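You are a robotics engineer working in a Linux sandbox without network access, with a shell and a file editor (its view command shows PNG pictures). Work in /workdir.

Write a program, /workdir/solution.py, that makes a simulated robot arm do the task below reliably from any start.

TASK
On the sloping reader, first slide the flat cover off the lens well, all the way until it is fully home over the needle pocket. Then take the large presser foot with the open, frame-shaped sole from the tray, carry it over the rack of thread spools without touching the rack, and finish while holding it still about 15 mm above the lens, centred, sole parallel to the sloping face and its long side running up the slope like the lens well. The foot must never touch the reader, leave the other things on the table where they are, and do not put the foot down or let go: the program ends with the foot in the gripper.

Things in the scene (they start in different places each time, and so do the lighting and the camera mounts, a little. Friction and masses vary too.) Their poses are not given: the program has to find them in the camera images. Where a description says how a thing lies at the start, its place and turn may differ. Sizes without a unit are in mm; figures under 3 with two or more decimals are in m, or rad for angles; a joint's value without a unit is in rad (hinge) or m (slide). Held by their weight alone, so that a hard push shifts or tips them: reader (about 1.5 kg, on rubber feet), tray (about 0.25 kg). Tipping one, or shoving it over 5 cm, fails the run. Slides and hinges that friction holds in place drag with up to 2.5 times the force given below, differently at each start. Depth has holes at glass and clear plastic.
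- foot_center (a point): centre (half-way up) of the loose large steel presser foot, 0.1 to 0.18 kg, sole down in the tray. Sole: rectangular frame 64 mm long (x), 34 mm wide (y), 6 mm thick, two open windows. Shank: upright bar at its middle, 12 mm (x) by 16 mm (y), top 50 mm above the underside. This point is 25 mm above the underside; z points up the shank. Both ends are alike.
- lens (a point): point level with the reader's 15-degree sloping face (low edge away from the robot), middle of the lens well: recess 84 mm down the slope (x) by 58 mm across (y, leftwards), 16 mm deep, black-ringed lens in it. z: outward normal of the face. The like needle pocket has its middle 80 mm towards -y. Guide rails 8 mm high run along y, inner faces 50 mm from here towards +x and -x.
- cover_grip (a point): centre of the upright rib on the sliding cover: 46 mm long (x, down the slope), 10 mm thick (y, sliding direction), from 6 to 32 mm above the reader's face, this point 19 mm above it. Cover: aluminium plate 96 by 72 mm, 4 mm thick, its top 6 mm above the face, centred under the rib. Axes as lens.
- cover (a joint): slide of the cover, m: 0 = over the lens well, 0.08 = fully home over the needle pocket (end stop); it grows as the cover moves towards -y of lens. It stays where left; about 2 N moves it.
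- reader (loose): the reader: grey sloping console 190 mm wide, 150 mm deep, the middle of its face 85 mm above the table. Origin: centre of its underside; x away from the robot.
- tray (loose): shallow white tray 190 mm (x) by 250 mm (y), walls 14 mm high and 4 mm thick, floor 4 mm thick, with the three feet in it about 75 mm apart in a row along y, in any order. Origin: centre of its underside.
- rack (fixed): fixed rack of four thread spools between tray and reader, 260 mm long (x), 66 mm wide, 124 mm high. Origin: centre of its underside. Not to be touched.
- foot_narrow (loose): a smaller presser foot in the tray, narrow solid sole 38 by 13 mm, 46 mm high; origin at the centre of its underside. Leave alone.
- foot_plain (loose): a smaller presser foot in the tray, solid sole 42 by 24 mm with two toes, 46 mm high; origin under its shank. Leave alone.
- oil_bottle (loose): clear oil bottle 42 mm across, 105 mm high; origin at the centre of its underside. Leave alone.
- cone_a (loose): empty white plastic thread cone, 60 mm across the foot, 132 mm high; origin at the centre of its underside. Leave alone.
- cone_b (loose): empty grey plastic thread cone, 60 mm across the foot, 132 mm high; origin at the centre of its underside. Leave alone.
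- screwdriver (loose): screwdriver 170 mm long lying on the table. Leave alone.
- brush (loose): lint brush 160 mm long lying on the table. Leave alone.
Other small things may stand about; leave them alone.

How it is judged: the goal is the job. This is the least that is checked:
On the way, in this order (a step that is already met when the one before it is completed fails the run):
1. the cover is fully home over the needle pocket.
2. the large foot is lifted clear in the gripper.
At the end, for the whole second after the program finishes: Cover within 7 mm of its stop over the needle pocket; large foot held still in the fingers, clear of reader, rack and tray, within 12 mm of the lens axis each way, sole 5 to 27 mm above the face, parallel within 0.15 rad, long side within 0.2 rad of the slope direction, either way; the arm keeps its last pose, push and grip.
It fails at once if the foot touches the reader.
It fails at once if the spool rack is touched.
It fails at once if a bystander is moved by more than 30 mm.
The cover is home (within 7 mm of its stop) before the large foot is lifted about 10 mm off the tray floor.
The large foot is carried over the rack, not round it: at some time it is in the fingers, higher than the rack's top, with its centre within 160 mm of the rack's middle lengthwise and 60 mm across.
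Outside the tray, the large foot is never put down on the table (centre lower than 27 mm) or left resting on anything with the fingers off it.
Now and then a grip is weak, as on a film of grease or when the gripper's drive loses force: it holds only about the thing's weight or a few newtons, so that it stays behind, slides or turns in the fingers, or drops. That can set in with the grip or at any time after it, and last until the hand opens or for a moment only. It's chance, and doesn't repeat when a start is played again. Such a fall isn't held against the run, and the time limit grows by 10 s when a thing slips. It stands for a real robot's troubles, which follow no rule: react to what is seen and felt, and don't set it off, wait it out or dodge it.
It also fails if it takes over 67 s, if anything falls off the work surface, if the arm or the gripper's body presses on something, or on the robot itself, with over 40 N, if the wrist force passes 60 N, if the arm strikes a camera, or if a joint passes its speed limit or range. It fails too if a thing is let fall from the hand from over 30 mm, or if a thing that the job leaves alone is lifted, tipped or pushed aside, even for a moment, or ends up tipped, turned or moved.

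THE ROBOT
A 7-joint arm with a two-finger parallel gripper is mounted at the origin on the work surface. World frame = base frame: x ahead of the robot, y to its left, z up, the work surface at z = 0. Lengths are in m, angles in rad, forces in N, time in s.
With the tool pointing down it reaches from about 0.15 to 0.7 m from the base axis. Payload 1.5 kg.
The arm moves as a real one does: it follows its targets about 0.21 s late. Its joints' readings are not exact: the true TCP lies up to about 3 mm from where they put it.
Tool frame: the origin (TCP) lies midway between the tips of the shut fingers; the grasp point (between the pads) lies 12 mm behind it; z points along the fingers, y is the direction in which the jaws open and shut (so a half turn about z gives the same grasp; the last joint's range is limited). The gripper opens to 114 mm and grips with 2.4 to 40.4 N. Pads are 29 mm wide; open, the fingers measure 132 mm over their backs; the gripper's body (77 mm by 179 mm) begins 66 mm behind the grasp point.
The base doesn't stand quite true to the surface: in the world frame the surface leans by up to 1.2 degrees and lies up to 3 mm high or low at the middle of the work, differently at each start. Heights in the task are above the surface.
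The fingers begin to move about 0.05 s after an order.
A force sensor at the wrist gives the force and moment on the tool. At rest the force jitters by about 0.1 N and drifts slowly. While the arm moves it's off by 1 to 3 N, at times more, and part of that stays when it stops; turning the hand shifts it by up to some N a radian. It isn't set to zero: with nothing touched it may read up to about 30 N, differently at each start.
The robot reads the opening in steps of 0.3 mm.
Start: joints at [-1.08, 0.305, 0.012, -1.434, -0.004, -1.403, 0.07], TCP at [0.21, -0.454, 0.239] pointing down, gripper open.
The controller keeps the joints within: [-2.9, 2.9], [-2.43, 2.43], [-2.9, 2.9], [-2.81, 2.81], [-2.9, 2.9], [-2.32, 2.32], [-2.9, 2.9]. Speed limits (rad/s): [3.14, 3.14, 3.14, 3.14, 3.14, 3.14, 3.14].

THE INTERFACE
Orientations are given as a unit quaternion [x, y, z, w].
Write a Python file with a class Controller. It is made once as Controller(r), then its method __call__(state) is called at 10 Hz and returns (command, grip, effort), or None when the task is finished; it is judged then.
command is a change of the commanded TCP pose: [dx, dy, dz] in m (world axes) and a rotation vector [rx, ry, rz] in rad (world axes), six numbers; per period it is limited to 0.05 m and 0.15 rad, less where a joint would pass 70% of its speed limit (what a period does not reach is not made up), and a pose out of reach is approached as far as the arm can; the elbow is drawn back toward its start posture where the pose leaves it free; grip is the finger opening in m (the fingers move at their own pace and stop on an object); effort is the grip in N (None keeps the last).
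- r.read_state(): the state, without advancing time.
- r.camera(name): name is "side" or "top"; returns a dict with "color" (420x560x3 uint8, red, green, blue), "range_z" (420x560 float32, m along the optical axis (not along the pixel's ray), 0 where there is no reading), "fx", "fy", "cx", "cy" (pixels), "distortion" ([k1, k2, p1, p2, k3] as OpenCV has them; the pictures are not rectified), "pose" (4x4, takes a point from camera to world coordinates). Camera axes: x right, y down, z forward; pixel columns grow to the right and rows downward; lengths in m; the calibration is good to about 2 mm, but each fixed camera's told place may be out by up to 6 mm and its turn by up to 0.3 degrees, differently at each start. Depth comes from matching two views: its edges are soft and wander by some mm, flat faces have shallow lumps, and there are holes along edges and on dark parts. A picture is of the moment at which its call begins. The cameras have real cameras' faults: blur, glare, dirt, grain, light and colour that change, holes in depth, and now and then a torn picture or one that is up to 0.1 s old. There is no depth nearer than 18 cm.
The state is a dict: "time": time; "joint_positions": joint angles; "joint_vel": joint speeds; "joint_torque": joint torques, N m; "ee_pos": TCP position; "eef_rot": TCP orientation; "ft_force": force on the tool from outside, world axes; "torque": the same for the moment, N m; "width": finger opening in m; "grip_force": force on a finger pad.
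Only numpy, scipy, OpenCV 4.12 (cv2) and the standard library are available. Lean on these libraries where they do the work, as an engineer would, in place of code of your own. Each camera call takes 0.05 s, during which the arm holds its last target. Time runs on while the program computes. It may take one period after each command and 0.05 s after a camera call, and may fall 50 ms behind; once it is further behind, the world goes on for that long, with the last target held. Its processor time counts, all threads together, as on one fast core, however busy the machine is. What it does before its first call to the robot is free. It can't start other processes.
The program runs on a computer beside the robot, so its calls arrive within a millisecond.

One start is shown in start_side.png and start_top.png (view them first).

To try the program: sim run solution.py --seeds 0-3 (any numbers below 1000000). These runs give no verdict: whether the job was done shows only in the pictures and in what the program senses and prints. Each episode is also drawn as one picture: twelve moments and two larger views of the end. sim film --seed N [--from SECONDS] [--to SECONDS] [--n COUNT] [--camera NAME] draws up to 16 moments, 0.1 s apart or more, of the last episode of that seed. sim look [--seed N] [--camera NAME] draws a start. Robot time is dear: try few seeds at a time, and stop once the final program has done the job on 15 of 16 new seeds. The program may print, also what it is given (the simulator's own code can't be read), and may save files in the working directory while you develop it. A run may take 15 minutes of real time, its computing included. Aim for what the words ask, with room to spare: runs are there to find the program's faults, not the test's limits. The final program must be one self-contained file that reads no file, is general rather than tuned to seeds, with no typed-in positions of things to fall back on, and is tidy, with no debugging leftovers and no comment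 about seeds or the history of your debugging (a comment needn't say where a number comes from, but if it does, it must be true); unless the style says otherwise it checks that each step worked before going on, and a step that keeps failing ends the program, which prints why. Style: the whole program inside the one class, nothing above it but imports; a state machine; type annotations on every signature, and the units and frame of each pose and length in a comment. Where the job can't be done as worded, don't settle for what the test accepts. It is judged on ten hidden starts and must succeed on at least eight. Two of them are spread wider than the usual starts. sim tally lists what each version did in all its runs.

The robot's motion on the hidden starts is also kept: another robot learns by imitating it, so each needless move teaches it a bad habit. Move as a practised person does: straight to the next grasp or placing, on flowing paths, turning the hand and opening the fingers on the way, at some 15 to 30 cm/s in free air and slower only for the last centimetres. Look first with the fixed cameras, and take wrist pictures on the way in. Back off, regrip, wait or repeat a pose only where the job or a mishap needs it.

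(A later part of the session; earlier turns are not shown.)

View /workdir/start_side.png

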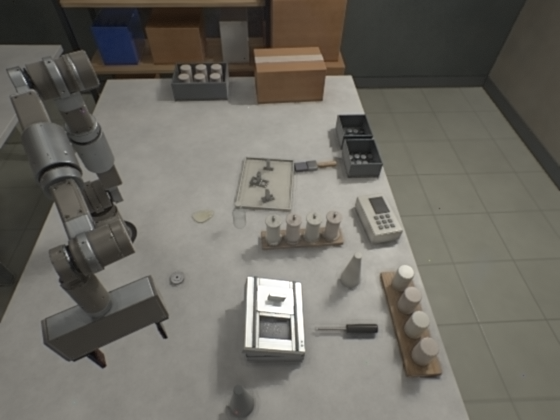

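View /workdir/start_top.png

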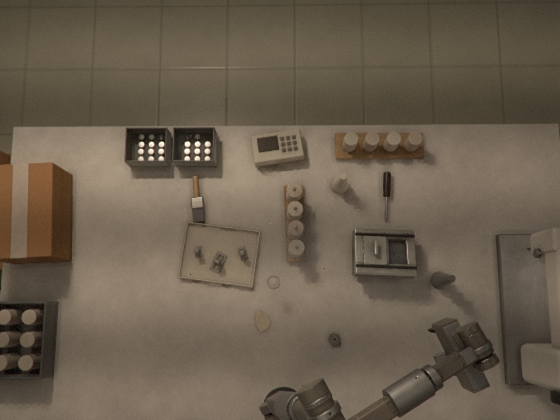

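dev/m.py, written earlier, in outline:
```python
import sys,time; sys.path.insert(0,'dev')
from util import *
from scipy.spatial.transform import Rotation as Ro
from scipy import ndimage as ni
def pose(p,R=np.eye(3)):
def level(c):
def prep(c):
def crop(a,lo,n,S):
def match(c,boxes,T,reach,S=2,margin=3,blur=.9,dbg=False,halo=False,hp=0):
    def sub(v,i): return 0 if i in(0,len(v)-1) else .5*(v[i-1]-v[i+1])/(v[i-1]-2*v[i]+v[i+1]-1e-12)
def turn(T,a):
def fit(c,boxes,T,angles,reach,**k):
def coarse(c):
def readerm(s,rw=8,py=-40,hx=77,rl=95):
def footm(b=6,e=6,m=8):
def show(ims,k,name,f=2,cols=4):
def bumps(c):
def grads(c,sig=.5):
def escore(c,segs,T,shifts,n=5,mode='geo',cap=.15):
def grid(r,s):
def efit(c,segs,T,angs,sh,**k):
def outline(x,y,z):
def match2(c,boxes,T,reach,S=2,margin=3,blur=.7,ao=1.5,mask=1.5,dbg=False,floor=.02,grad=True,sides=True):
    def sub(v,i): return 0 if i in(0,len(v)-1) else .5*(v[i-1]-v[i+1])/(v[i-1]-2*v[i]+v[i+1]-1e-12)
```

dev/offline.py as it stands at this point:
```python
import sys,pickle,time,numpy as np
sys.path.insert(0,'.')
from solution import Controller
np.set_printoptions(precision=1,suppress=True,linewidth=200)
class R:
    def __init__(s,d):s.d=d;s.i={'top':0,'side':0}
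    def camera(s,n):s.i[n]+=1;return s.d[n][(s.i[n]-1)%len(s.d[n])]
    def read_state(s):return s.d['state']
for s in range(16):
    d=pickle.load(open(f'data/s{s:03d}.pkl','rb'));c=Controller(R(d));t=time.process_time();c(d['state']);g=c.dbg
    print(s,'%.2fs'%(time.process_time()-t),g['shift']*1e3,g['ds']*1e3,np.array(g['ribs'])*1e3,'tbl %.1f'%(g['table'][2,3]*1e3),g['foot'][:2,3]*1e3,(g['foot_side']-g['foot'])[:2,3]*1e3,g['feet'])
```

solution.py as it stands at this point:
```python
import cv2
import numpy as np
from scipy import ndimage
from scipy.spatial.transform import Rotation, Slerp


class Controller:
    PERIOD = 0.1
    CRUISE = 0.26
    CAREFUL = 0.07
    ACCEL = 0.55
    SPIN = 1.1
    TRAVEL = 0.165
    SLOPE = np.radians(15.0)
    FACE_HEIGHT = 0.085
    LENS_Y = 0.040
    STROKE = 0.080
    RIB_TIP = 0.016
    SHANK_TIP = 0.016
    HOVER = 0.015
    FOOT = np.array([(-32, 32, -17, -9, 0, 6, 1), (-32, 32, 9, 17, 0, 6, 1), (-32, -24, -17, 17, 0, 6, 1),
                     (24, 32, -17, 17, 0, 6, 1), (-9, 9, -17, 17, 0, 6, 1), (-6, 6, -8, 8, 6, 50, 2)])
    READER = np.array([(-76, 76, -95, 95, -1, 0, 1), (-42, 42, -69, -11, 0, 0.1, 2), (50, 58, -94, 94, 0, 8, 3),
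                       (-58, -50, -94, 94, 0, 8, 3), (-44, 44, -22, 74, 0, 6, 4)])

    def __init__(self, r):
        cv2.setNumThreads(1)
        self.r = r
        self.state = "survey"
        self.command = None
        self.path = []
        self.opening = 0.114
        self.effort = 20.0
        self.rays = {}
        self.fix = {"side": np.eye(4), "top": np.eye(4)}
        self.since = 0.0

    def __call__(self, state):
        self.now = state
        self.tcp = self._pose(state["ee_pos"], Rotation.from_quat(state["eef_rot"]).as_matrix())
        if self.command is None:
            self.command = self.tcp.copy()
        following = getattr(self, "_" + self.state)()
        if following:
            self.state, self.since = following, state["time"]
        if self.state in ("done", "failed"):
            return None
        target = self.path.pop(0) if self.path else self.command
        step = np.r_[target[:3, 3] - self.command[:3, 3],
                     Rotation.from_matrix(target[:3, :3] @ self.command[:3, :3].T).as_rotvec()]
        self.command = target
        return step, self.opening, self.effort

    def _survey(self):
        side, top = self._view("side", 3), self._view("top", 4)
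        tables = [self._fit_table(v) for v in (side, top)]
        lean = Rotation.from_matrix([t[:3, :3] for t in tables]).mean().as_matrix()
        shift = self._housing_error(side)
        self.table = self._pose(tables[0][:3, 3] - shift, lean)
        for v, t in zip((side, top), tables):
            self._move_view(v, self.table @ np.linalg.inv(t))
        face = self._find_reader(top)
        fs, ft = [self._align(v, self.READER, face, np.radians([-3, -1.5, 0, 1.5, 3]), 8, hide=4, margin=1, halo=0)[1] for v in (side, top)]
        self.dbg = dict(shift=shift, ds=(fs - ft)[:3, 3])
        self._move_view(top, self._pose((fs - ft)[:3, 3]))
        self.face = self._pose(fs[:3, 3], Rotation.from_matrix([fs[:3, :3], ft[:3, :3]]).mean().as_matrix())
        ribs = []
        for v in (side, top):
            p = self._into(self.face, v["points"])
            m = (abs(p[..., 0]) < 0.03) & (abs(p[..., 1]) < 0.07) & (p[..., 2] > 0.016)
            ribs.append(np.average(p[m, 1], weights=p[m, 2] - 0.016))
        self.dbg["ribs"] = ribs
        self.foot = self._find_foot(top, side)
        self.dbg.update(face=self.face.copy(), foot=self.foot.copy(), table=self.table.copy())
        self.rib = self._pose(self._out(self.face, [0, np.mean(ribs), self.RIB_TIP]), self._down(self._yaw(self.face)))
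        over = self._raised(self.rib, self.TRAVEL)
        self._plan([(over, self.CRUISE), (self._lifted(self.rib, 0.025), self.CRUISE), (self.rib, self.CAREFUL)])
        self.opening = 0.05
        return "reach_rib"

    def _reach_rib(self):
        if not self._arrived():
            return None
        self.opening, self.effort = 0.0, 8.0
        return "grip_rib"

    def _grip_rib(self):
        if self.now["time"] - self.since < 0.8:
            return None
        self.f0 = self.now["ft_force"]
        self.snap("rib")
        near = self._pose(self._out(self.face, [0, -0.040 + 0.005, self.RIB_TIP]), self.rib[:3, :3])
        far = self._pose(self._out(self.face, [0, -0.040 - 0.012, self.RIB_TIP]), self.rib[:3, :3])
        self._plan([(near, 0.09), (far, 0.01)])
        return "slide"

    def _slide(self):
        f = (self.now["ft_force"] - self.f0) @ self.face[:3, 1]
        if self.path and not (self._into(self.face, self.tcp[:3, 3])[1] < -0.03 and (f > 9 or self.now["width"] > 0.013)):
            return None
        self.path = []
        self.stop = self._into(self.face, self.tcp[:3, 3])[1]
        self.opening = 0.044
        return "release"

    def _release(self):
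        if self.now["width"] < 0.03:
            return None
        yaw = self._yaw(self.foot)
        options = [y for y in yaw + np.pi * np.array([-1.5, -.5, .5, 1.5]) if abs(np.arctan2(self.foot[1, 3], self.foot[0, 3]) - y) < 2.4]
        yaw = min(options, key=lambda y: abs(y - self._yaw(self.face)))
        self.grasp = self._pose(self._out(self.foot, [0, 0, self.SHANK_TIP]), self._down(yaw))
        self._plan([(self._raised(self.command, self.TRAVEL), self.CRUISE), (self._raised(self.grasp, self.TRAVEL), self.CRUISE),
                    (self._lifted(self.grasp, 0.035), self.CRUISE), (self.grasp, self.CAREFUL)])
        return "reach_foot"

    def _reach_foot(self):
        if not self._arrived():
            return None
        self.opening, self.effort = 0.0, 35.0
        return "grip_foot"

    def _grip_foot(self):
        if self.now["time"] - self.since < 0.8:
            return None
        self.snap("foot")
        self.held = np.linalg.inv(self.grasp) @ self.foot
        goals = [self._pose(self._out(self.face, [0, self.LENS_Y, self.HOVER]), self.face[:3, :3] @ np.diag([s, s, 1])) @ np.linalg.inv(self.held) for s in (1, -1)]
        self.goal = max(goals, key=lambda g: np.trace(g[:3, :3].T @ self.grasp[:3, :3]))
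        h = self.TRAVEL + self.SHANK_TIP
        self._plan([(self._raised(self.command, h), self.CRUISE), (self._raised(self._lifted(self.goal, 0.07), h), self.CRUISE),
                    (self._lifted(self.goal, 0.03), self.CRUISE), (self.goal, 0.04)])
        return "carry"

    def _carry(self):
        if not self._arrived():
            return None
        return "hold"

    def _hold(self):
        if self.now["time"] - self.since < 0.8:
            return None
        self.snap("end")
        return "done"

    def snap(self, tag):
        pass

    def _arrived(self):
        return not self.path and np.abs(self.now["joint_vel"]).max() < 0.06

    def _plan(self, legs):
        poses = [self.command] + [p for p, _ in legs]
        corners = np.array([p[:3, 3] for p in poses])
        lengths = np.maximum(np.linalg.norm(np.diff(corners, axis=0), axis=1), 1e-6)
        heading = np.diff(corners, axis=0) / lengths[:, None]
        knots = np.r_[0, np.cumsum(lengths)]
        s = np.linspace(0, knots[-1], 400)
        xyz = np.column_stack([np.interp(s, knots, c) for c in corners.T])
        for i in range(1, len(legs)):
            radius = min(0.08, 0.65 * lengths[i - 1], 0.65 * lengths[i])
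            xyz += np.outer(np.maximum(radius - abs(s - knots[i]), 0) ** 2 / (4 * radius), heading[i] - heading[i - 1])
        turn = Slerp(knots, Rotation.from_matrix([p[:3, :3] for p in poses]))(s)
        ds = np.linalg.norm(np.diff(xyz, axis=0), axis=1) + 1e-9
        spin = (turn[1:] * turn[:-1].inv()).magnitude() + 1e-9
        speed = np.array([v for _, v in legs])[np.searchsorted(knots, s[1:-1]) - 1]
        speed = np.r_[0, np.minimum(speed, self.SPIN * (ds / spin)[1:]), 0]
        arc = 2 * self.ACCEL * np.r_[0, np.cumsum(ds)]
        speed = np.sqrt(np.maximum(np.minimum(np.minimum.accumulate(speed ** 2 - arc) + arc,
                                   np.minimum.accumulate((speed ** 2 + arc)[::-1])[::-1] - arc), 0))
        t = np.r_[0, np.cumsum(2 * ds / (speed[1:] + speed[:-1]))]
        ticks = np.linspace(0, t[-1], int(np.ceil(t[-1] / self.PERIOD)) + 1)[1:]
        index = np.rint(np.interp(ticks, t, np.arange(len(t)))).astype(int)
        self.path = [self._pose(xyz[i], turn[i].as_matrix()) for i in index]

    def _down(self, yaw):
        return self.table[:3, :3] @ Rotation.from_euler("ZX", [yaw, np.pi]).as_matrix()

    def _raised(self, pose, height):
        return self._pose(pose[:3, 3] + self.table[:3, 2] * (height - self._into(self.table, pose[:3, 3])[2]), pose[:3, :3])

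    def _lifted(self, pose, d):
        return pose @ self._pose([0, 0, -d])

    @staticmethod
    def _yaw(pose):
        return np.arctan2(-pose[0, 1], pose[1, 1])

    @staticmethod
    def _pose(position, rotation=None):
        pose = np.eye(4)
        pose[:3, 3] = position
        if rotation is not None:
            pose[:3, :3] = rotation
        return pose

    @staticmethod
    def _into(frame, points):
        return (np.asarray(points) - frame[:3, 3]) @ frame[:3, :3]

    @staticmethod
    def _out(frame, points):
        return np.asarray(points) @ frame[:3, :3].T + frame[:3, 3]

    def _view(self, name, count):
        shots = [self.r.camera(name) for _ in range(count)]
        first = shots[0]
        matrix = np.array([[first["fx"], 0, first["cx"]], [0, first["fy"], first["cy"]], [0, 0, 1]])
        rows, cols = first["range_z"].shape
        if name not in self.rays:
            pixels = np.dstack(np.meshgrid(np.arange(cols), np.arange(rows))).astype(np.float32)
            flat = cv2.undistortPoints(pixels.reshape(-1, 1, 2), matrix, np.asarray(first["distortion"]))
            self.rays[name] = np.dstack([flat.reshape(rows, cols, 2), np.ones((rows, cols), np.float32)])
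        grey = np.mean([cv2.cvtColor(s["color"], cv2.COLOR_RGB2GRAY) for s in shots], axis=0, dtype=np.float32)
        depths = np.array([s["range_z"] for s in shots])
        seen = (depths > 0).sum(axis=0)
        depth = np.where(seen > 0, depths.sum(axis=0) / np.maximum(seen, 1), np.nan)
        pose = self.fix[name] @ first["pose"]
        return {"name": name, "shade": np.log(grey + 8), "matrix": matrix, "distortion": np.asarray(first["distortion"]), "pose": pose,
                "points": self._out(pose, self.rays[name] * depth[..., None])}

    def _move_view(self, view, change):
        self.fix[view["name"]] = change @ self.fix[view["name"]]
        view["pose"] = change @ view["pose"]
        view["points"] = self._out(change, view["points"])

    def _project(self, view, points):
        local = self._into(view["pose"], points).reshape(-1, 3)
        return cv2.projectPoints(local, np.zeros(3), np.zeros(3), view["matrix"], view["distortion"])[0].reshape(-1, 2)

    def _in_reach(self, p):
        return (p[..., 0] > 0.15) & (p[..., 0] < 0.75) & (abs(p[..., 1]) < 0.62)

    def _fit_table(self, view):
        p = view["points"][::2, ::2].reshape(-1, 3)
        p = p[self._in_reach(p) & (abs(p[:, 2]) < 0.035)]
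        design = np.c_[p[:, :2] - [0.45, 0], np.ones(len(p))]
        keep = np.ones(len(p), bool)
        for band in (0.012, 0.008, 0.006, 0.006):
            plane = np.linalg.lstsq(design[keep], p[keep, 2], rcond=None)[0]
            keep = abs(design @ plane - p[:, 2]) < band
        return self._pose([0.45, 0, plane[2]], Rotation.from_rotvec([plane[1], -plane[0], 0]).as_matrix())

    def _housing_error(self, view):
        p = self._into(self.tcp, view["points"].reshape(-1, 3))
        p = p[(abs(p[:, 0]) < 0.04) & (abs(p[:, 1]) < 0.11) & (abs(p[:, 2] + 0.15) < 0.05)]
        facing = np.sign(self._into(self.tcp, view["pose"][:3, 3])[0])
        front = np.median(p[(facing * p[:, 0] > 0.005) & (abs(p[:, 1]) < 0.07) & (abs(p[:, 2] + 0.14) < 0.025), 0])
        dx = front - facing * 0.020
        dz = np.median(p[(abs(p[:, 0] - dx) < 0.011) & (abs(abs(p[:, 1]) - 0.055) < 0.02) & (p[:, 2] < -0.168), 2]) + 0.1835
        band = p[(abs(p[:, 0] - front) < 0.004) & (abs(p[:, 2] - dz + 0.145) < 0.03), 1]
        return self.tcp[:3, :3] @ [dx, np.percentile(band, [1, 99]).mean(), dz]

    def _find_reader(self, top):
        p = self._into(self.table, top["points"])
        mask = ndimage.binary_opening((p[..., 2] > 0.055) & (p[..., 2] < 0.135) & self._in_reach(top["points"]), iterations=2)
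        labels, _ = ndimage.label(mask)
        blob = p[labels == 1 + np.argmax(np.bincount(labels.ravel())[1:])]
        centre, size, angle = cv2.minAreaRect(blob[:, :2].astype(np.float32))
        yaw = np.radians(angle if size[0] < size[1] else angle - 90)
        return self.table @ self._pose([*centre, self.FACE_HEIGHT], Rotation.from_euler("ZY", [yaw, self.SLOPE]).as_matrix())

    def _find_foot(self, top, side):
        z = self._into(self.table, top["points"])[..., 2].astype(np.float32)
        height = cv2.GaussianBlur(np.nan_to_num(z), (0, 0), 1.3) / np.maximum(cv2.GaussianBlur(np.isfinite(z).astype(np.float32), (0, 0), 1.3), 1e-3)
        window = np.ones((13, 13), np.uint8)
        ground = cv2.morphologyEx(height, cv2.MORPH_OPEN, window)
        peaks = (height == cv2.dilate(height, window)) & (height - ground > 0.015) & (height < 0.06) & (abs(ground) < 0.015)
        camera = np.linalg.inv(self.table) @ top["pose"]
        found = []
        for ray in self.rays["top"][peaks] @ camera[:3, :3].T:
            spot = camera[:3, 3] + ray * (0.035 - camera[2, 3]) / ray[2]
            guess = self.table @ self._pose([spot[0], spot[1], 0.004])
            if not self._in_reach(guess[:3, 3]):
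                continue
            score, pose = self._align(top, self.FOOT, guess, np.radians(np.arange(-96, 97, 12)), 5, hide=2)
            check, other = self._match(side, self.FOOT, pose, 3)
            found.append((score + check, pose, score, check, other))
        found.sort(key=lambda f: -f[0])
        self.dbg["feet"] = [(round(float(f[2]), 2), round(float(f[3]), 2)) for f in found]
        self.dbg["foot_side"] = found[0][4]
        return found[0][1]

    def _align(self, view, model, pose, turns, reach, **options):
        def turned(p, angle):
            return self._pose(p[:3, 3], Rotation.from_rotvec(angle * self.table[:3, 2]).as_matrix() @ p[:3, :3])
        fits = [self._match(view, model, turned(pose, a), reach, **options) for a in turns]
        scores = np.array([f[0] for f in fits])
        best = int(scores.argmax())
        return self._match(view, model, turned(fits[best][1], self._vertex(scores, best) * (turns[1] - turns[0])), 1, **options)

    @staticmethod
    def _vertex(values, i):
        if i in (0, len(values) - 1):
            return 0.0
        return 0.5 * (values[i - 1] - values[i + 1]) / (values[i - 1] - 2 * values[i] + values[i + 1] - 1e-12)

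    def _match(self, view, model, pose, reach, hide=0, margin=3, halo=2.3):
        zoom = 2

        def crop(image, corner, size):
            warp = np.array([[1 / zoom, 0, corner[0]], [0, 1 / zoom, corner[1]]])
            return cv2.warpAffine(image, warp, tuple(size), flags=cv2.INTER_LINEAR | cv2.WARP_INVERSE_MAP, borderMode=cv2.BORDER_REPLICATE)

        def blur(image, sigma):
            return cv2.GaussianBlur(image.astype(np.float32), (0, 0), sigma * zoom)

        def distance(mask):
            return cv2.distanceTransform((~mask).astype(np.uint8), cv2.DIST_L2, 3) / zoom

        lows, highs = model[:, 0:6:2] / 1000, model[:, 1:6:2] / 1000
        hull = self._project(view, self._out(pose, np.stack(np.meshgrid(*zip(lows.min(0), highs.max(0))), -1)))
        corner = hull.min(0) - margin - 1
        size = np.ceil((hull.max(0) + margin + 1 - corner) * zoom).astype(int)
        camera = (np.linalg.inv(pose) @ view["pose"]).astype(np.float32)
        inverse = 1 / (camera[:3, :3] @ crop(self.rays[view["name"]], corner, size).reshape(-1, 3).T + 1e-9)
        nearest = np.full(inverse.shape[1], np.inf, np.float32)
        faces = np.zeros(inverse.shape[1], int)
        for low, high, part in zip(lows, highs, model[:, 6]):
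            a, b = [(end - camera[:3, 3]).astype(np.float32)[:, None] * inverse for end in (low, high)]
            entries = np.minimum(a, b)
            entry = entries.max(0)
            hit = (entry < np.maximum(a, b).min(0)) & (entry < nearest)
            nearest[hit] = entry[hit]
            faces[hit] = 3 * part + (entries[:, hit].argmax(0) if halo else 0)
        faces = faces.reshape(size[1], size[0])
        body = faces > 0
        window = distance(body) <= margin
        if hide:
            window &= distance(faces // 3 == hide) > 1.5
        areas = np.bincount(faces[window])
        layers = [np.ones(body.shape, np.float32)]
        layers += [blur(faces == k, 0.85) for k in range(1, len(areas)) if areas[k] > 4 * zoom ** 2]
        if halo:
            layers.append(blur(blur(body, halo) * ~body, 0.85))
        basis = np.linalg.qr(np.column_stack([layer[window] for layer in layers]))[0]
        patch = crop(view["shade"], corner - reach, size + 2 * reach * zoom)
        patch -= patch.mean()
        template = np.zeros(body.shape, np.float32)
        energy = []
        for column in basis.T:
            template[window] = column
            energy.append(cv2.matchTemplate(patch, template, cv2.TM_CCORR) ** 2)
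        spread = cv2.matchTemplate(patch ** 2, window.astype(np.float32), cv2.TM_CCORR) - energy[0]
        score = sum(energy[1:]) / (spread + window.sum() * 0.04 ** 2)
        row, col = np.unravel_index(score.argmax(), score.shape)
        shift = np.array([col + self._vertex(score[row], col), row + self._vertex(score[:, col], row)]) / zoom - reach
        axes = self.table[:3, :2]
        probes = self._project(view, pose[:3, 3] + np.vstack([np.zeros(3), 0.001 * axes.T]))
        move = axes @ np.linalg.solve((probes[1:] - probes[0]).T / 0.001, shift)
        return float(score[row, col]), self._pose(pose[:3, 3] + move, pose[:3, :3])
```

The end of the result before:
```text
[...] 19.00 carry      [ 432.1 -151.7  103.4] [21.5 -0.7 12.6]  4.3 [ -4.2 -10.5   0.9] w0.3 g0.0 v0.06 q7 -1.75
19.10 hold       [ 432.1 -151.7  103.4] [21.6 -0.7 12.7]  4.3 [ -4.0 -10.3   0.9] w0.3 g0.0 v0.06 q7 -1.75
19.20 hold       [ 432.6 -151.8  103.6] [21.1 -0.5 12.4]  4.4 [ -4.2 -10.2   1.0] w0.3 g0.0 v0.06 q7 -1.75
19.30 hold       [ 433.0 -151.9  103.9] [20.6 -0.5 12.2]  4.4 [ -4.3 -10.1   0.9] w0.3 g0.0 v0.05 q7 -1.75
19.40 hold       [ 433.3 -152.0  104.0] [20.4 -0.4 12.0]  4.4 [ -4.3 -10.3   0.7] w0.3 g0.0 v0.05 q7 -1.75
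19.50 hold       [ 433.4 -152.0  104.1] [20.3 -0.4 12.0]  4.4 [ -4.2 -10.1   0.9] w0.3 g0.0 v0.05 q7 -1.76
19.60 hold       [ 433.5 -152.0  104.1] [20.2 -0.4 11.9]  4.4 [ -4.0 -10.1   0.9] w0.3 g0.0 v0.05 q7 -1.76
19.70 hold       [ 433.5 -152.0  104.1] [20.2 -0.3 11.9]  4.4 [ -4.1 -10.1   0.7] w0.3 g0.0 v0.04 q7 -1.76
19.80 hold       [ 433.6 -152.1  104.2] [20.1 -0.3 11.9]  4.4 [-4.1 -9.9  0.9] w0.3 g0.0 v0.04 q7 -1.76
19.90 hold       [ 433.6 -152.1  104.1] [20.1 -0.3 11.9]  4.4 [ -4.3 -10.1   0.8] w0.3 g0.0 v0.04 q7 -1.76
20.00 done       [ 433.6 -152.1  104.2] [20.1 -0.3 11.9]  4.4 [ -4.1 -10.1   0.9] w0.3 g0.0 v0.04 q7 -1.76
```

```bash
cd /workdir; python3 - <<'E'
import pickle,numpy as np
np.set_printoptions(precision=1,suppress=True,linewidth=200)
q0=np.array([-1.08, 0.305, 0.012, -1.434, -0.004, -1.403, 0.07])
for s in range(16):
    st=pickle.load(open(f'data/s{s:03d}.pkl','rb'))['state']
    print(st['ee_pos']*1e3-[210,-454,239],(st['joint_positions']-q0)*1e3)
E
sim tally
```

View /workdir/pics/film_19_0.png

```text
[ 2.6  2.5 -2.5] [ 1.8 -0.1  2.5 -4.7  5.2  2.9 -1.9]
[ 1.5 -0.2 -3. ] [-2.6  4.5  2.3  0.   5.   3.  -2.6]
[ 2.8  2.7 -2.5] [ 2.  -0.1  2.6 -4.7  5.3  2.5 -1.5]
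[ 3.3  0.7 -0.7] [ 2.  -0.1  2.6  0.1  3.6  3.  -1.1]
[ 1.3  0.9 -0.8] [-2.  -0.1  2.5  0.1  5.   0.2 -2.3]
[ 2.9  1.9 -0.8] [ 1.8 -0.1  2.4  0.1  5.1 -0.6 -1.6]
[ 1.5  0.4 -0.8] [-2.3 -0.1  2.5  0.1  5.3  1.8 -1.6]
[ 3.3  0.6 -3. ] [ 2.   4.5  2.5  0.   3.6  3.  -0.9]
[ 2.4  0.3 -0.7] [-0.9 -0.1  2.5  0.1  5.4  3.  -0.7]
[ 0.5  1.5 -2.5] [-2.6 -0.1  2.3 -4.7  4.7  3.  -2.5]
[ 1.5  1.  -0.8] [-0.8 -0.1  2.5 -0.   3.8 -0.1 -1.9]
[ 2.8  0.5 -0.7] [ 1.  -0.1  2.5  0.   3.7  3.1 -0.9]
[ 3.5  0.9 -0.8] [ 1.7 -0.1  2.5  0.1  5.2  3.1 -0.7]
[ 2.   0.8 -0.8] [-1.4 -0.1  2.5  0.   5.4  1.3 -1.1]
[ 3.4  0.8 -0.8] [ 1.3 -0.1  2.5  0.1  5.3  3.1 -0.8]
[ 2.7  2.6 -2.5] [ 1.9 -0.1  2.5 -4.7  5.1  2.9 -0.7]
version 1, dev/cap.py: 2 runs, on seeds 0-1; peak wrist force 0 N, highest fall 0 mm, largest shift of a thing to be left alone 0 mm
version 2, dev/cap.py: 16 runs, on seeds 0-15; peak wrist force 1 N, highest fall 0 mm, largest shift of a thing to be left alone 0 mm
version 3, dev/prog.py: 1 runs, on seeds 0; peak wrist force 16 N, highest fall 0 mm, largest shift of a thing to be left alone 9 mm
The program as it stands hasn't run.
```

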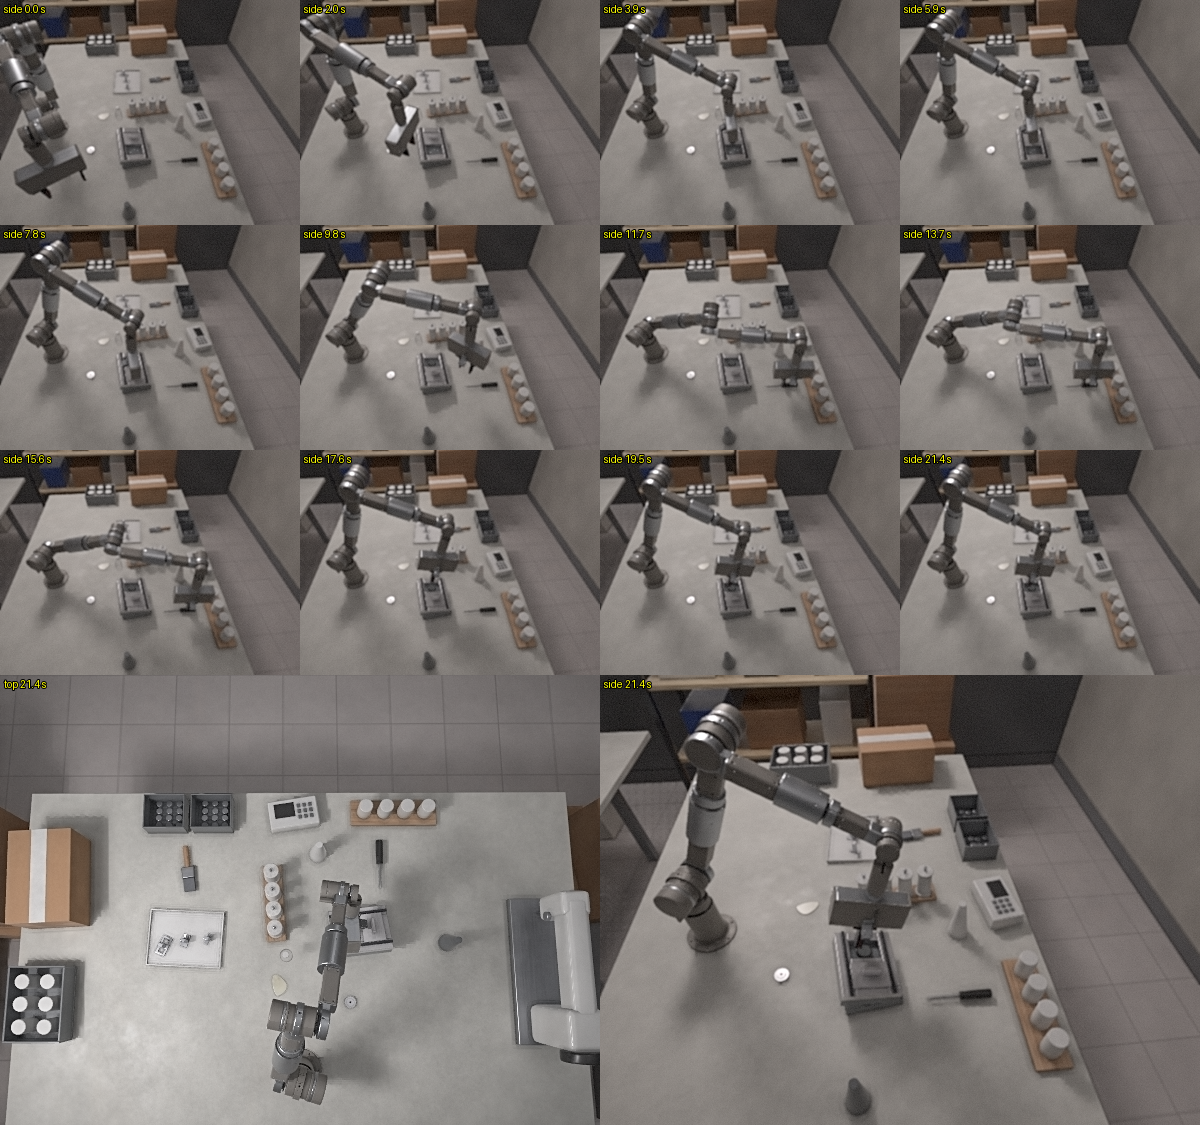

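```bash
cd /workdir; cat > dev/t6.py <<'E'
import sys,pickle,time,numpy as np,cv2
sys.path.insert(0,'.')
from solution import Controller
np.set_printoptions(precision=2,suppress=True,linewidth=200)
class R:
    def __init__(s,d):s.d=d;s.i={'top':0,'side':0}
    def camera(s,n):s.i[n]+=1;return s.d[n][(s.i[n]-1)%len(s.d[n])]
truth={0:(411,456),1:(427,137),2:(433,402),3:(489,210),4:(508,316),5:(383,326),6:(427,231),7:(412,130),8:(453,358),9:(458,433),10:(490,77),11:(489,266),12:(413,483),13:(538,285),14:(349,286),15:(427,242)}
rows=[]
def edge(c,v,pose):
    gx,gy=[cv2.Scharr(v['shade'],-1,*o)/32 for o in((1,0),(0,1))]
    out=[]
    for a,b in [((32,-13),(32,13)),((-32,-13),(-32,13))]+[((sx*10,sy*17),(sx*30,sy*17)) for sx in(1,-1) for sy in(1,-1)]:
        a,b=np.r_[a,4]/1e3,np.r_[b,4]/1e3;n=np.cross(b-a,[0,0,1]);n/=np.linalg.norm(n);e=[]
        for o in(-.003,-.0015,0,.0015,.003):
            uv=c._project(v,c._out(pose,np.linspace(a,b,6)+o*n)).astype(np.float32);t=uv[-1]-uv[0];t/=np.linalg.norm(t)
            x,y=[cv2.remap(g,uv[None],None,1)[0] for g in(gx,gy)]
            e.append(max(abs((y*t[0]-x*t[1]).mean())-.5*abs(x*t[0]+y*t[1]).mean(),0))
        out.append(max(e))
    return np.exp(np.log(np.array(out)+.005).mean())
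class C(Controller):
    def _find_foot(self,top,side):
        z = self._into(self.table, top["points"])[..., 2].astype(np.float32)
        height = cv2.GaussianBlur(np.nan_to_num(z), (0, 0), 1.3) / np.maximum(cv2.GaussianBlur(np.isfinite(z).astype(np.float32), (0, 0), 1.3), 1e-3)
        window = np.ones((13, 13), np.uint8)
        ground = cv2.morphologyEx(height, cv2.MORPH_OPEN, window)
        peaks = (height == cv2.dilate(height, window)) & (height - ground > 0.012) & (height < 0.06) & (abs(ground) < 0.015)
        camera = np.linalg.inv(self.table) @ top["pose"];S=self._into(self.table,side['points']).reshape(-1,3)
        for ray,h in zip(self.rays["top"][peaks] @ camera[:3, :3].T,(height-ground)[peaks]):
            spot = camera[:3, 3] + ray * (0.035 - camera[2, 3]) / ray[2]
            guess = self.table @ self._pose([spot[0], spot[1], 0.004])
            if not self._in_reach(guess[:3, 3]): continue
            score, pose = self._align(top, self.FOOT, guess, np.radians(np.arange(-96, 97, 12)), 4, hide=2)
            check, other = self._match(side, self.FOOT, pose, 3)
            M=np.vstack([self.FOOT,[(-20,20,-10,10,0,6.5,2)]])
            ring=self._match(top,M,pose,1,hide=2)[0];ring2=self._match(side,self.FOOT,other,1,hide=2)[0]
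            near=S[np.linalg.norm(S[:,:2]-spot[:2],axis=1)<.025,2];hs=np.sort(near)[-4:].mean() if len(near)>4 else 0
            lab=np.linalg.norm(pose[:2,3]*1e3-truth[self.s])<20
            kind='L' if lab else 's' if np.linalg.norm(pose[:2,3]*1e3-truth[self.s])<190 and abs(pose[0,3]*1e3-truth[self.s][0])<90 else 'x'
            rows.append((self.s,kind,h*1e3,hs*1e3,score,check,ring,ring2,edge(self,top,pose)*10,edge(self,side,other)*10))
        return pose
for s in range(16):
    d=pickle.load(open(f'data/s{s:03d}.pkl','rb'));c=C(R(d));c.s=s;c(d['state'])
print('h hs top side ringT ringS edgeT edgeS')
for k in 'Lsx':
    A=np.array([r[2:] for r in rows if r[1]==k]);print(k,len(A),'\n',np.percentile(A,[0,10,50,90,100],axis=0))
print('worst per-seed margin (L / best small)')
print(np.array([np.array([r[2:] for r in rows if r[0]==s and r[1]=='L'][0])/np.max([r[2:] for r in rows if r[0]==s and r[1]=='s'],0) for s in range(16)]))
E
OMP_NUM_THREADS=1 python3 dev/t6.py
```

```text
h hs top side ringT ringS edgeT edgeS
L 16 
 [[22.99 39.51  0.38  0.54  0.33  0.28  0.41  0.55]
 [23.59 39.86  0.49  0.61  0.41  0.38  0.68  0.62]
 [26.35 42.06  0.62  0.77  0.63  0.71  0.95  1.29]
 [28.02 45.18  0.74  0.84  0.75  0.82  1.37  1.91]
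 [29.18 47.82  0.82  0.87  0.78  0.87  1.47  2.16]]
s 32 
 [[19.97 31.2   0.29  0.32  0.05  0.05  0.1   0.16]
 [20.72 34.84  0.35  0.35  0.11  0.06  0.16  0.19]
 [24.9  40.04  0.52  0.48  0.3   0.25  0.35  0.28]
 [27.39 41.88  0.62  0.6   0.41  0.42  0.54  0.55]
 [29.06 43.52  0.64  0.68  0.5   0.7   0.72  1.  ]]
x 36 
 [[12.63 11.34  0.2   0.37  0.09  0.27  0.1   0.1 ]
 [13.36 15.17  0.37  0.44  0.25  0.38  0.2   0.19]
 [15.46 20.92  0.47  0.54  0.38  0.52  0.43  0.46]
 [21.31 26.74  0.58  0.63  0.46  0.59  1.45  1.18]
 [23.77 28.56  0.6   0.66  0.55  0.63  1.78  1.51]]
worst per-seed margin (L / best small)
[[1.   0.99 1.15 1.33 2.37 0.89 2.64 2.33]
 [1.05 1.06 1.09 1.62 2.33 1.97 2.29 3.22]
 [0.99 0.98 0.98 1.11 2.87 2.11 2.66 2.82]
 [0.95 1.03 1.16 1.29 1.43 1.91 2.39 2.44]
 [0.96 0.95 1.32 1.6  1.89 2.22 1.93 3.45]
 [0.84 0.96 1.39 1.65 5.07 3.91 2.65 1.35]
 [1.03 1.09 1.11 1.47 2.02 2.58 2.1  3.64]
 [1.07 1.29 1.11 1.44 1.4  1.58 1.72 2.41]
 [1.   1.   1.07 1.21 1.7  2.2  1.71 3.05]
 [1.   1.   1.22 1.36 1.51 1.19 2.77 2.16]
 [0.9  1.05 1.24 1.24 1.82 1.8  2.8  3.13]
 [1.12 0.95 1.24 1.34 2.79 1.72 2.49 3.49]
 [0.9  1.15 1.21 1.74 1.87 3.29 2.83 4.64]
 [1.21 1.11 1.25 1.2  1.18 1.44 5.38 2.75]
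 [0.98 1.08 1.25 1.29 1.83 1.23 3.64 2.16]
 [1.31 0.97 0.88 1.13 1.31 2.2  0.9  1.16]]
```

```bash
cd /workdir; cat > dev/t7.py <<'E'
from m import *
bad=[]
for s in range(16):
    d=pickle.load(open(f'data/s{s:03d}.pkl','rb'));o=[]
    for n in('top','side'):
        g=np.array([cv2.GaussianBlur(np.log(c['color'].mean(2)+8),(0,0),1) for c in d[n]]);m=np.median(g,0)
        e=[np.percentile(abs((x-m)-np.median(x-m)),99.5) for x in g];o+=[np.round(e,3),np.round([np.median(x-m) for x in g],2)]
        z=np.array([c['range_z'] for c in d[n]]);ok=(z>0).all(0);o.append(np.round([np.percentile(abs(x-np.median(z,0))[ok],99)*1e3 for x in z]))
        if max(e)>.12: bad.append(d[n][int(np.argmax(e))]['color'][...,::-1])
    print(s,*o)
if bad: cv2.imwrite('pics/a.png',np.hstack(bad[:3]))
E
python3 dev/t7.py
```

View /workdir/pics/a.png

```text
0 [0.012 0.019 0.019 0.011] [-0.02 -0.03  0.08  0.02] [21. 21. 21. 21.] [0.017 0.037 0.016 0.012] [ 0.01 -0.05  0.02 -0.01] [21. 21. 21. 21.]
1 [0.018 0.02  0.013 0.017] [-0.    0.05  0.   -0.  ] [20. 20. 20. 20.] [0.048 0.026 0.028 0.04 ] [ 0.  0. -0. -0.] [17. 17. 18. 17.]
2 [0.072 0.066 0.041 0.044] [-0.04  0.08 -0.   -0.  ] [22. 22. 22. 22.] [0.021 0.017 0.013 0.019] [ 0.03 -0.   -0.   -0.  ] [22. 22. 22. 22.]
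3 [0.015 0.022 0.017 0.023] [ 0.01  0.03 -0.01 -0.02] [21. 21. 21. 21.] [0.021 0.021 0.022 0.02 ] [ 0.    0.   -0.01  0.  ] [18. 18. 18. 18.]
4 [0.089 0.06  0.047 0.077] [ 0.01 -0.   -0.01 -0.  ] [22. 22. 22. 22.] [0.072 0.076 0.078 0.086] [ 0.02  0.01  0.   -0.05] [20. 20. 20. 21.]
5 [0.02  0.01  0.017 0.01 ] [-0.04 -0.    0.03  0.  ] [22. 21. 22. 21.] [0.023 0.024 0.021 0.019] [ 0.    0.01 -0.01 -0.  ] [20. 20. 20. 20.]
6 [0.074 0.069 0.069 0.077] [ 0.02  0.01 -0.05  0.01] [19. 19. 19. 19.] [0.092 0.073 0.06  0.091] [ 0.04  0.02 -0.04 -0.02] [18. 18. 18. 18.]
7 [0.024 0.022 0.025 0.023] [ 0.    0.   -0.01  0.  ] [21. 21. 22. 22.] [0.041 0.028 0.023 0.037] [ 0.    0.01 -0.01 -0.  ] [22. 22. 22. 22.]
8 [0.115 0.098 0.086 0.116] [-0.    0.01  0.   -0.02] [19. 18. 19. 18.] [0.045 0.032 0.027 0.027] [ 0.   -0.   -0.05  0.04] [17. 17. 18. 17.]
9 [0.043 0.03  0.041 0.034] [-0.05 -0.01  0.02  0.01] [22. 22. 22. 22.] [0.032 0.02  0.012 0.019] [ 0.03 -0.   -0.   -0.  ] [21. 21. 21. 21.]
10 [0.032 0.022 0.022 0.018] [ 0.   -0.02  0.   -0.  ] [21. 21. 21. 21.] [0.122 0.084 0.067 0.113] [ 0.02  0.01 -0.02 -0.01] [21. 21. 21. 22.]
11 [0.249 0.158 0.195 0.225] [ 0.03  0.01 -0.05  0.01] [22. 22. 21. 22.] [0.296 0.19  0.162 0.285] [ 0.03 -0.01 -0.03  0.01] [19. 19. 19. 20.]
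12 [0.016 0.068 0.016 0.047] [ 0.01  0.11 -0.01 -0.1 ] [21. 21. 22. 21.] [0.14  0.109 0.075 0.131] [ 0. -0. -0.  0.] [20. 20. 20. 20.]
13 [0.039 0.043 0.04  0.048] [-0.   -0.02 -0.    0.07] [21. 21. 21. 21.] [0.037 0.023 0.041 0.034] [ 0.   -0.   -0.07  0.05] [18. 18. 18. 18.]
14 [0.193 0.118 0.152 0.198] [-0.03 -0.03  0.02  0.03] [21. 21. 20. 21.] [0.031 0.022 0.016 0.022] [ 0.01 -0.02 -0.01  0.01] [20. 20. 20. 20.]
15 [0.041 0.027 0.025 0.027] [-0.1  0.   0.   0. ] [22. 22. 21. 22.] [0.016 0.016 0.043 0.048] [ 0.   -0.    0.06 -0.05] [20. 20. 20. 20.]
```

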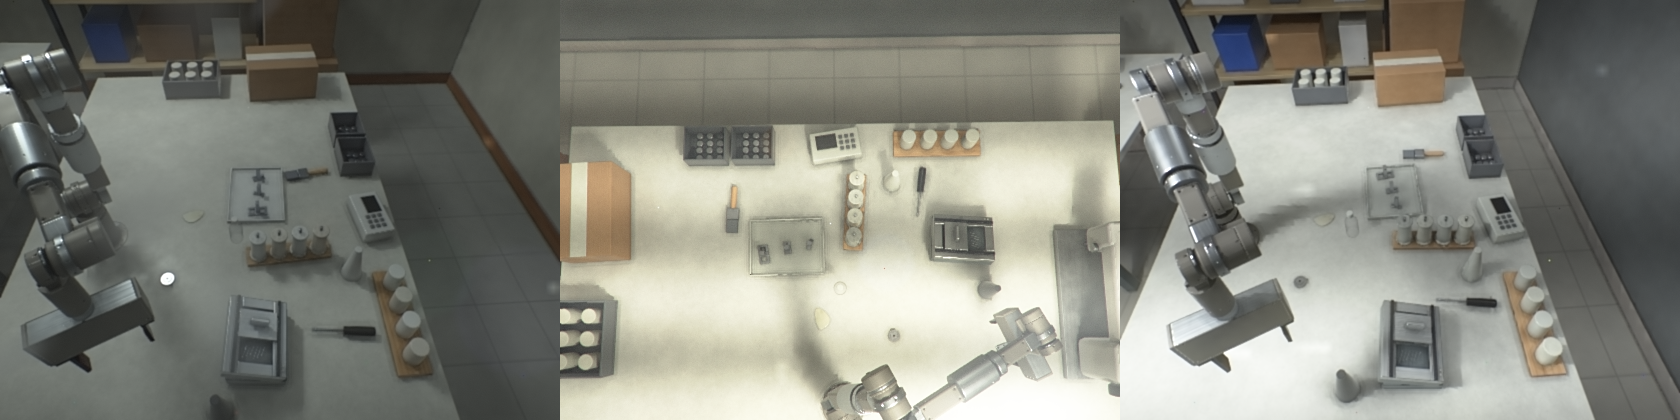

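```bash
cd /workdir; python3 - <<'E'
s=open('solution.py').read()
s=s.replace("""        self.since = 0.0
""","""        self.since = 0.0
        self.trail = []
        self.history = []
""")
s=s.replace("""            self.command = self.tcp.copy()
""","""            self.command = self.tcp.copy()
            self.trail = [self.command] * 4
        self.history.append(self.tcp[:3, 3])
""")
s=s.replace("""        self.command = target
""","""        expected = self.trail[-3]
        if self.state in ("reach_rib", "reach_foot", "carry", "hold") and np.linalg.norm(self.trail[-1][:3, 3] - self.trail[-4][:3, 3]) < 0.025:
            step[:3] += 0.2 * np.clip(expected[:3, 3] - self.tcp[:3, 3], -0.005, 0.005)
            step[3:] += 0.2 * np.clip(Rotation.from_matrix(expected[:3, :3] @ self.tcp[:3, :3].T).as_rotvec(), -0.02, 0.02)
        self.command = target
        self.trail = self.trail[1:] + [target]
""")
s=s.replace("""return not self.path and np.abs(self.now["joint_vel"]).max() < 0.06""","""return not self.path and np.linalg.norm(self.command[:3, 3] - self.tcp[:3, 3]) < 0.003""")
s=s.replace("""-0.040 + 0.005, self""","""-0.040 - 0.001, self""").replace("-0.040 - 0.012, self","-0.040 - 0.018, self").replace("(far, 0.01)","(far, 0.015)")
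s=s.replace("""        f = (self.now["ft_force"] - self.f0) @ self.face[:3, 1]
        if self.path and not (self._into(self.face, self.tcp[:3, 3])[1] < -0.03 and (f > 9 or self.now["width"] > 0.013)):
            return None
        self.path = []
        self.stop = self._into(self.face, self.tcp[:3, 3])[1]
""","""        y = self._into(self.face, self.history[-3:])[:, 1]
        if self.path and not (y[-1] < -0.032 and y[0] - y[-1] < 0.0005):
            return None
        self.stop = y[-1]
        print('stop', self.stop, self.dbg['feet'], self.foot[:3,3])
        self.path = [self._pose(self._out(self.face, [0, self.stop, self.RIB_TIP]), self.rib[:3, :3])]
""")
a=s.index("            score, pose = self._align(top, self.FOOT");b=s.index("        found.sort")
s=s[:a]+"""            column = seen[np.linalg.norm(seen[:, :2] - spot[:2], axis=1) < 0.025, 2]
            if (column > 0.031).sum() < 3:
                continue
            score, pose = self._align(top, self.RIM, guess, np.radians(np.arange(-96, 97, 12)), 4, hide=2)
            _, other = self._match(side, self.FOOT, pose, 3)
            check, _ = self._match(side, self.RIM, other, 1, hide=2)
            found.append((score * check, pose, score, check, other))
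"""+s[b:]
s=s.replace("        found = []\n","        found = []\n        seen = self._into(self.table, side['points'].reshape(-1, 3))\n        seen = seen[seen[:, 2] > 0.02]\n")
s=s.replace("    READER = np","    RIM = np.vstack([FOOT, [(-20, 20, -10, 10, 0, 6.5, 2)]])\n    READER = np")
open('solution.py','w').write(s)
E
OMP_NUM_THREADS=1 python3 dev/offline.py
cat > dev/x_film.py <<'E'

Logged = Controller
class Controller(Logged):
    n = 0
    def _carry(s):
        s.n += 1
        if s.n % 3 == 0: s.r.camera('side')
        return Logged._carry(s)
E
```

```text
0 0.75s [-0.6 -1.1  0.7] [-5.9 -2.8 -0. ] [25.1 23.3] tbl 3.2 [412.7 456.3] [-5.7 -6.6] [(0.67, 0.3), (0.56, 0.28), (0.49, 0.12)]
1 0.76s [ 3.8 -0.9 -0.9] [  4.6 -13.4  -0.1] [27.1 25.1] tbl 2.0 [427.7 136.9] [-0.1 -3. ] [(0.73, 0.77), (0.64, 0.45), (0.62, 0.09)]
2 0.70s [ 4.8  4.5 -3.8] [-1.   7.1  0.1] [25.6 28.5] tbl 0.1 [428.4 406.6] [-1.1 -4. ] [(0.61, 0.39), (0.4, 0.14), (0.36, 0.12)]
3 0.66s [ 1.6  1.9 -1.4] [2.6 5.4 0.1] [35.  36.3] tbl -5.8 [488.6 208.7] [ 2.3 -1.2] [(0.61, 0.67), (0.61, 0.23), (0.37, 0.18)]
4 0.65s [-1.7 -1.6 -1.1] [ 3.2 -0.6 -0. ] [25.8 21.8] tbl 4.7 [508.4 316.5] [-5.   1.8] [(0.78, 0.55), (0.5, 0.49), (0.61, 0.14)]
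5 0.68s [-0.9 -2.2  2.6] [ 0.7 -2.6 -0.1] [41.3 37.6] tbl 1.4 [382.8 326.8] [-2.1 -5.1] [(0.59, 0.45), (0.29, 0.14), (0.36, 0.06)]
6 0.66s [2.9 4.5 0.9] [ 3.2  6.5 -0. ] [20.6 14.1] tbl 4.4 [427.3 230.2] [0.3 1.4] [(0.74, 0.69), (0.36, 0.07), (0.5, 0.04)]
7 0.67s [-2.5  1.6 -0.4] [-3.5  4.   0. ] [31.9 32.2] tbl -0.4 [411.9 130.3] [3.5 3.1] [(0.7, 0.63), (0.63, 0.19), (0.52, 0.13)]
8 0.64s [-1.1 -5.5 -0.6] [-1.5 -3.5  0. ] [22.6 24.5] tbl -0.8 [453.9 358.2] [-1.  1.] [(0.51, 0.64), (0.42, 0.13), (0.14, 0.15)]
9 0.63s [-1.9  3.4 -6.6] [-10.6   5.    0.1] [35.1 37. ] tbl -0.8 [471.4 436.4] [-12.2 -11.2] [(0.59, 0.37), (0.47, 0.12), (0.5, 0.09)]
10 0.65s [-0.5  5.5  3. ] [-0.7  6.5  0.1] [24.2 23.2] tbl 2.9 [489.7  77. ] [ 0.5 -0.9] [(0.75, 0.7), (0.55, 0.38), (0.09, 0.21)]
11 0.65s [ 2.6 -2.1  4.3] [9.1 0.8 0.1] [24.  25.8] tbl -3.1 [488.5 265.7] [-0.7 -3.1] [(0.75, 0.7), (0.43, 0.27), (0.25, 0.22)]
12 0.72s [-3.7  1.7  0.9] [-6.7 -3.2 -0.1] [36.4 36.9] tbl -0.1 [415.3 494.6] [ -7.2 -12.3] [(0.49, 0.71), (0.42, 0.23), (0.21, 0.08)]
13 0.67s [-1.7 -1.5  5.6] [-10.5  -5.4   0.1] [24.2 23.7] tbl 2.3 [552.3 286.6] [-10.1 -10.5] [(0.43, 0.21), (0.32, 0.16), (0.39, 0.07)]
14 0.59s [ 0.6 -2.9 -1.4] [ 1.5 -8.7  0.1] [38.1 34.1] tbl 0.7 [349.2 285.4] [ 2.3 -3.5] [(0.75, 0.85), (0.5, 0.51), (0.44, 0.31)]
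15 0.67s [-1.4  3.4 -1.4] [-1.5 -2.1 -0. ] [31.7 28.1] tbl -3.9 [426.8 247.1] [  3.2 -11.7] [(0.43, 0.49), (0.35, 0.09), (0.36, 0.07)]
```

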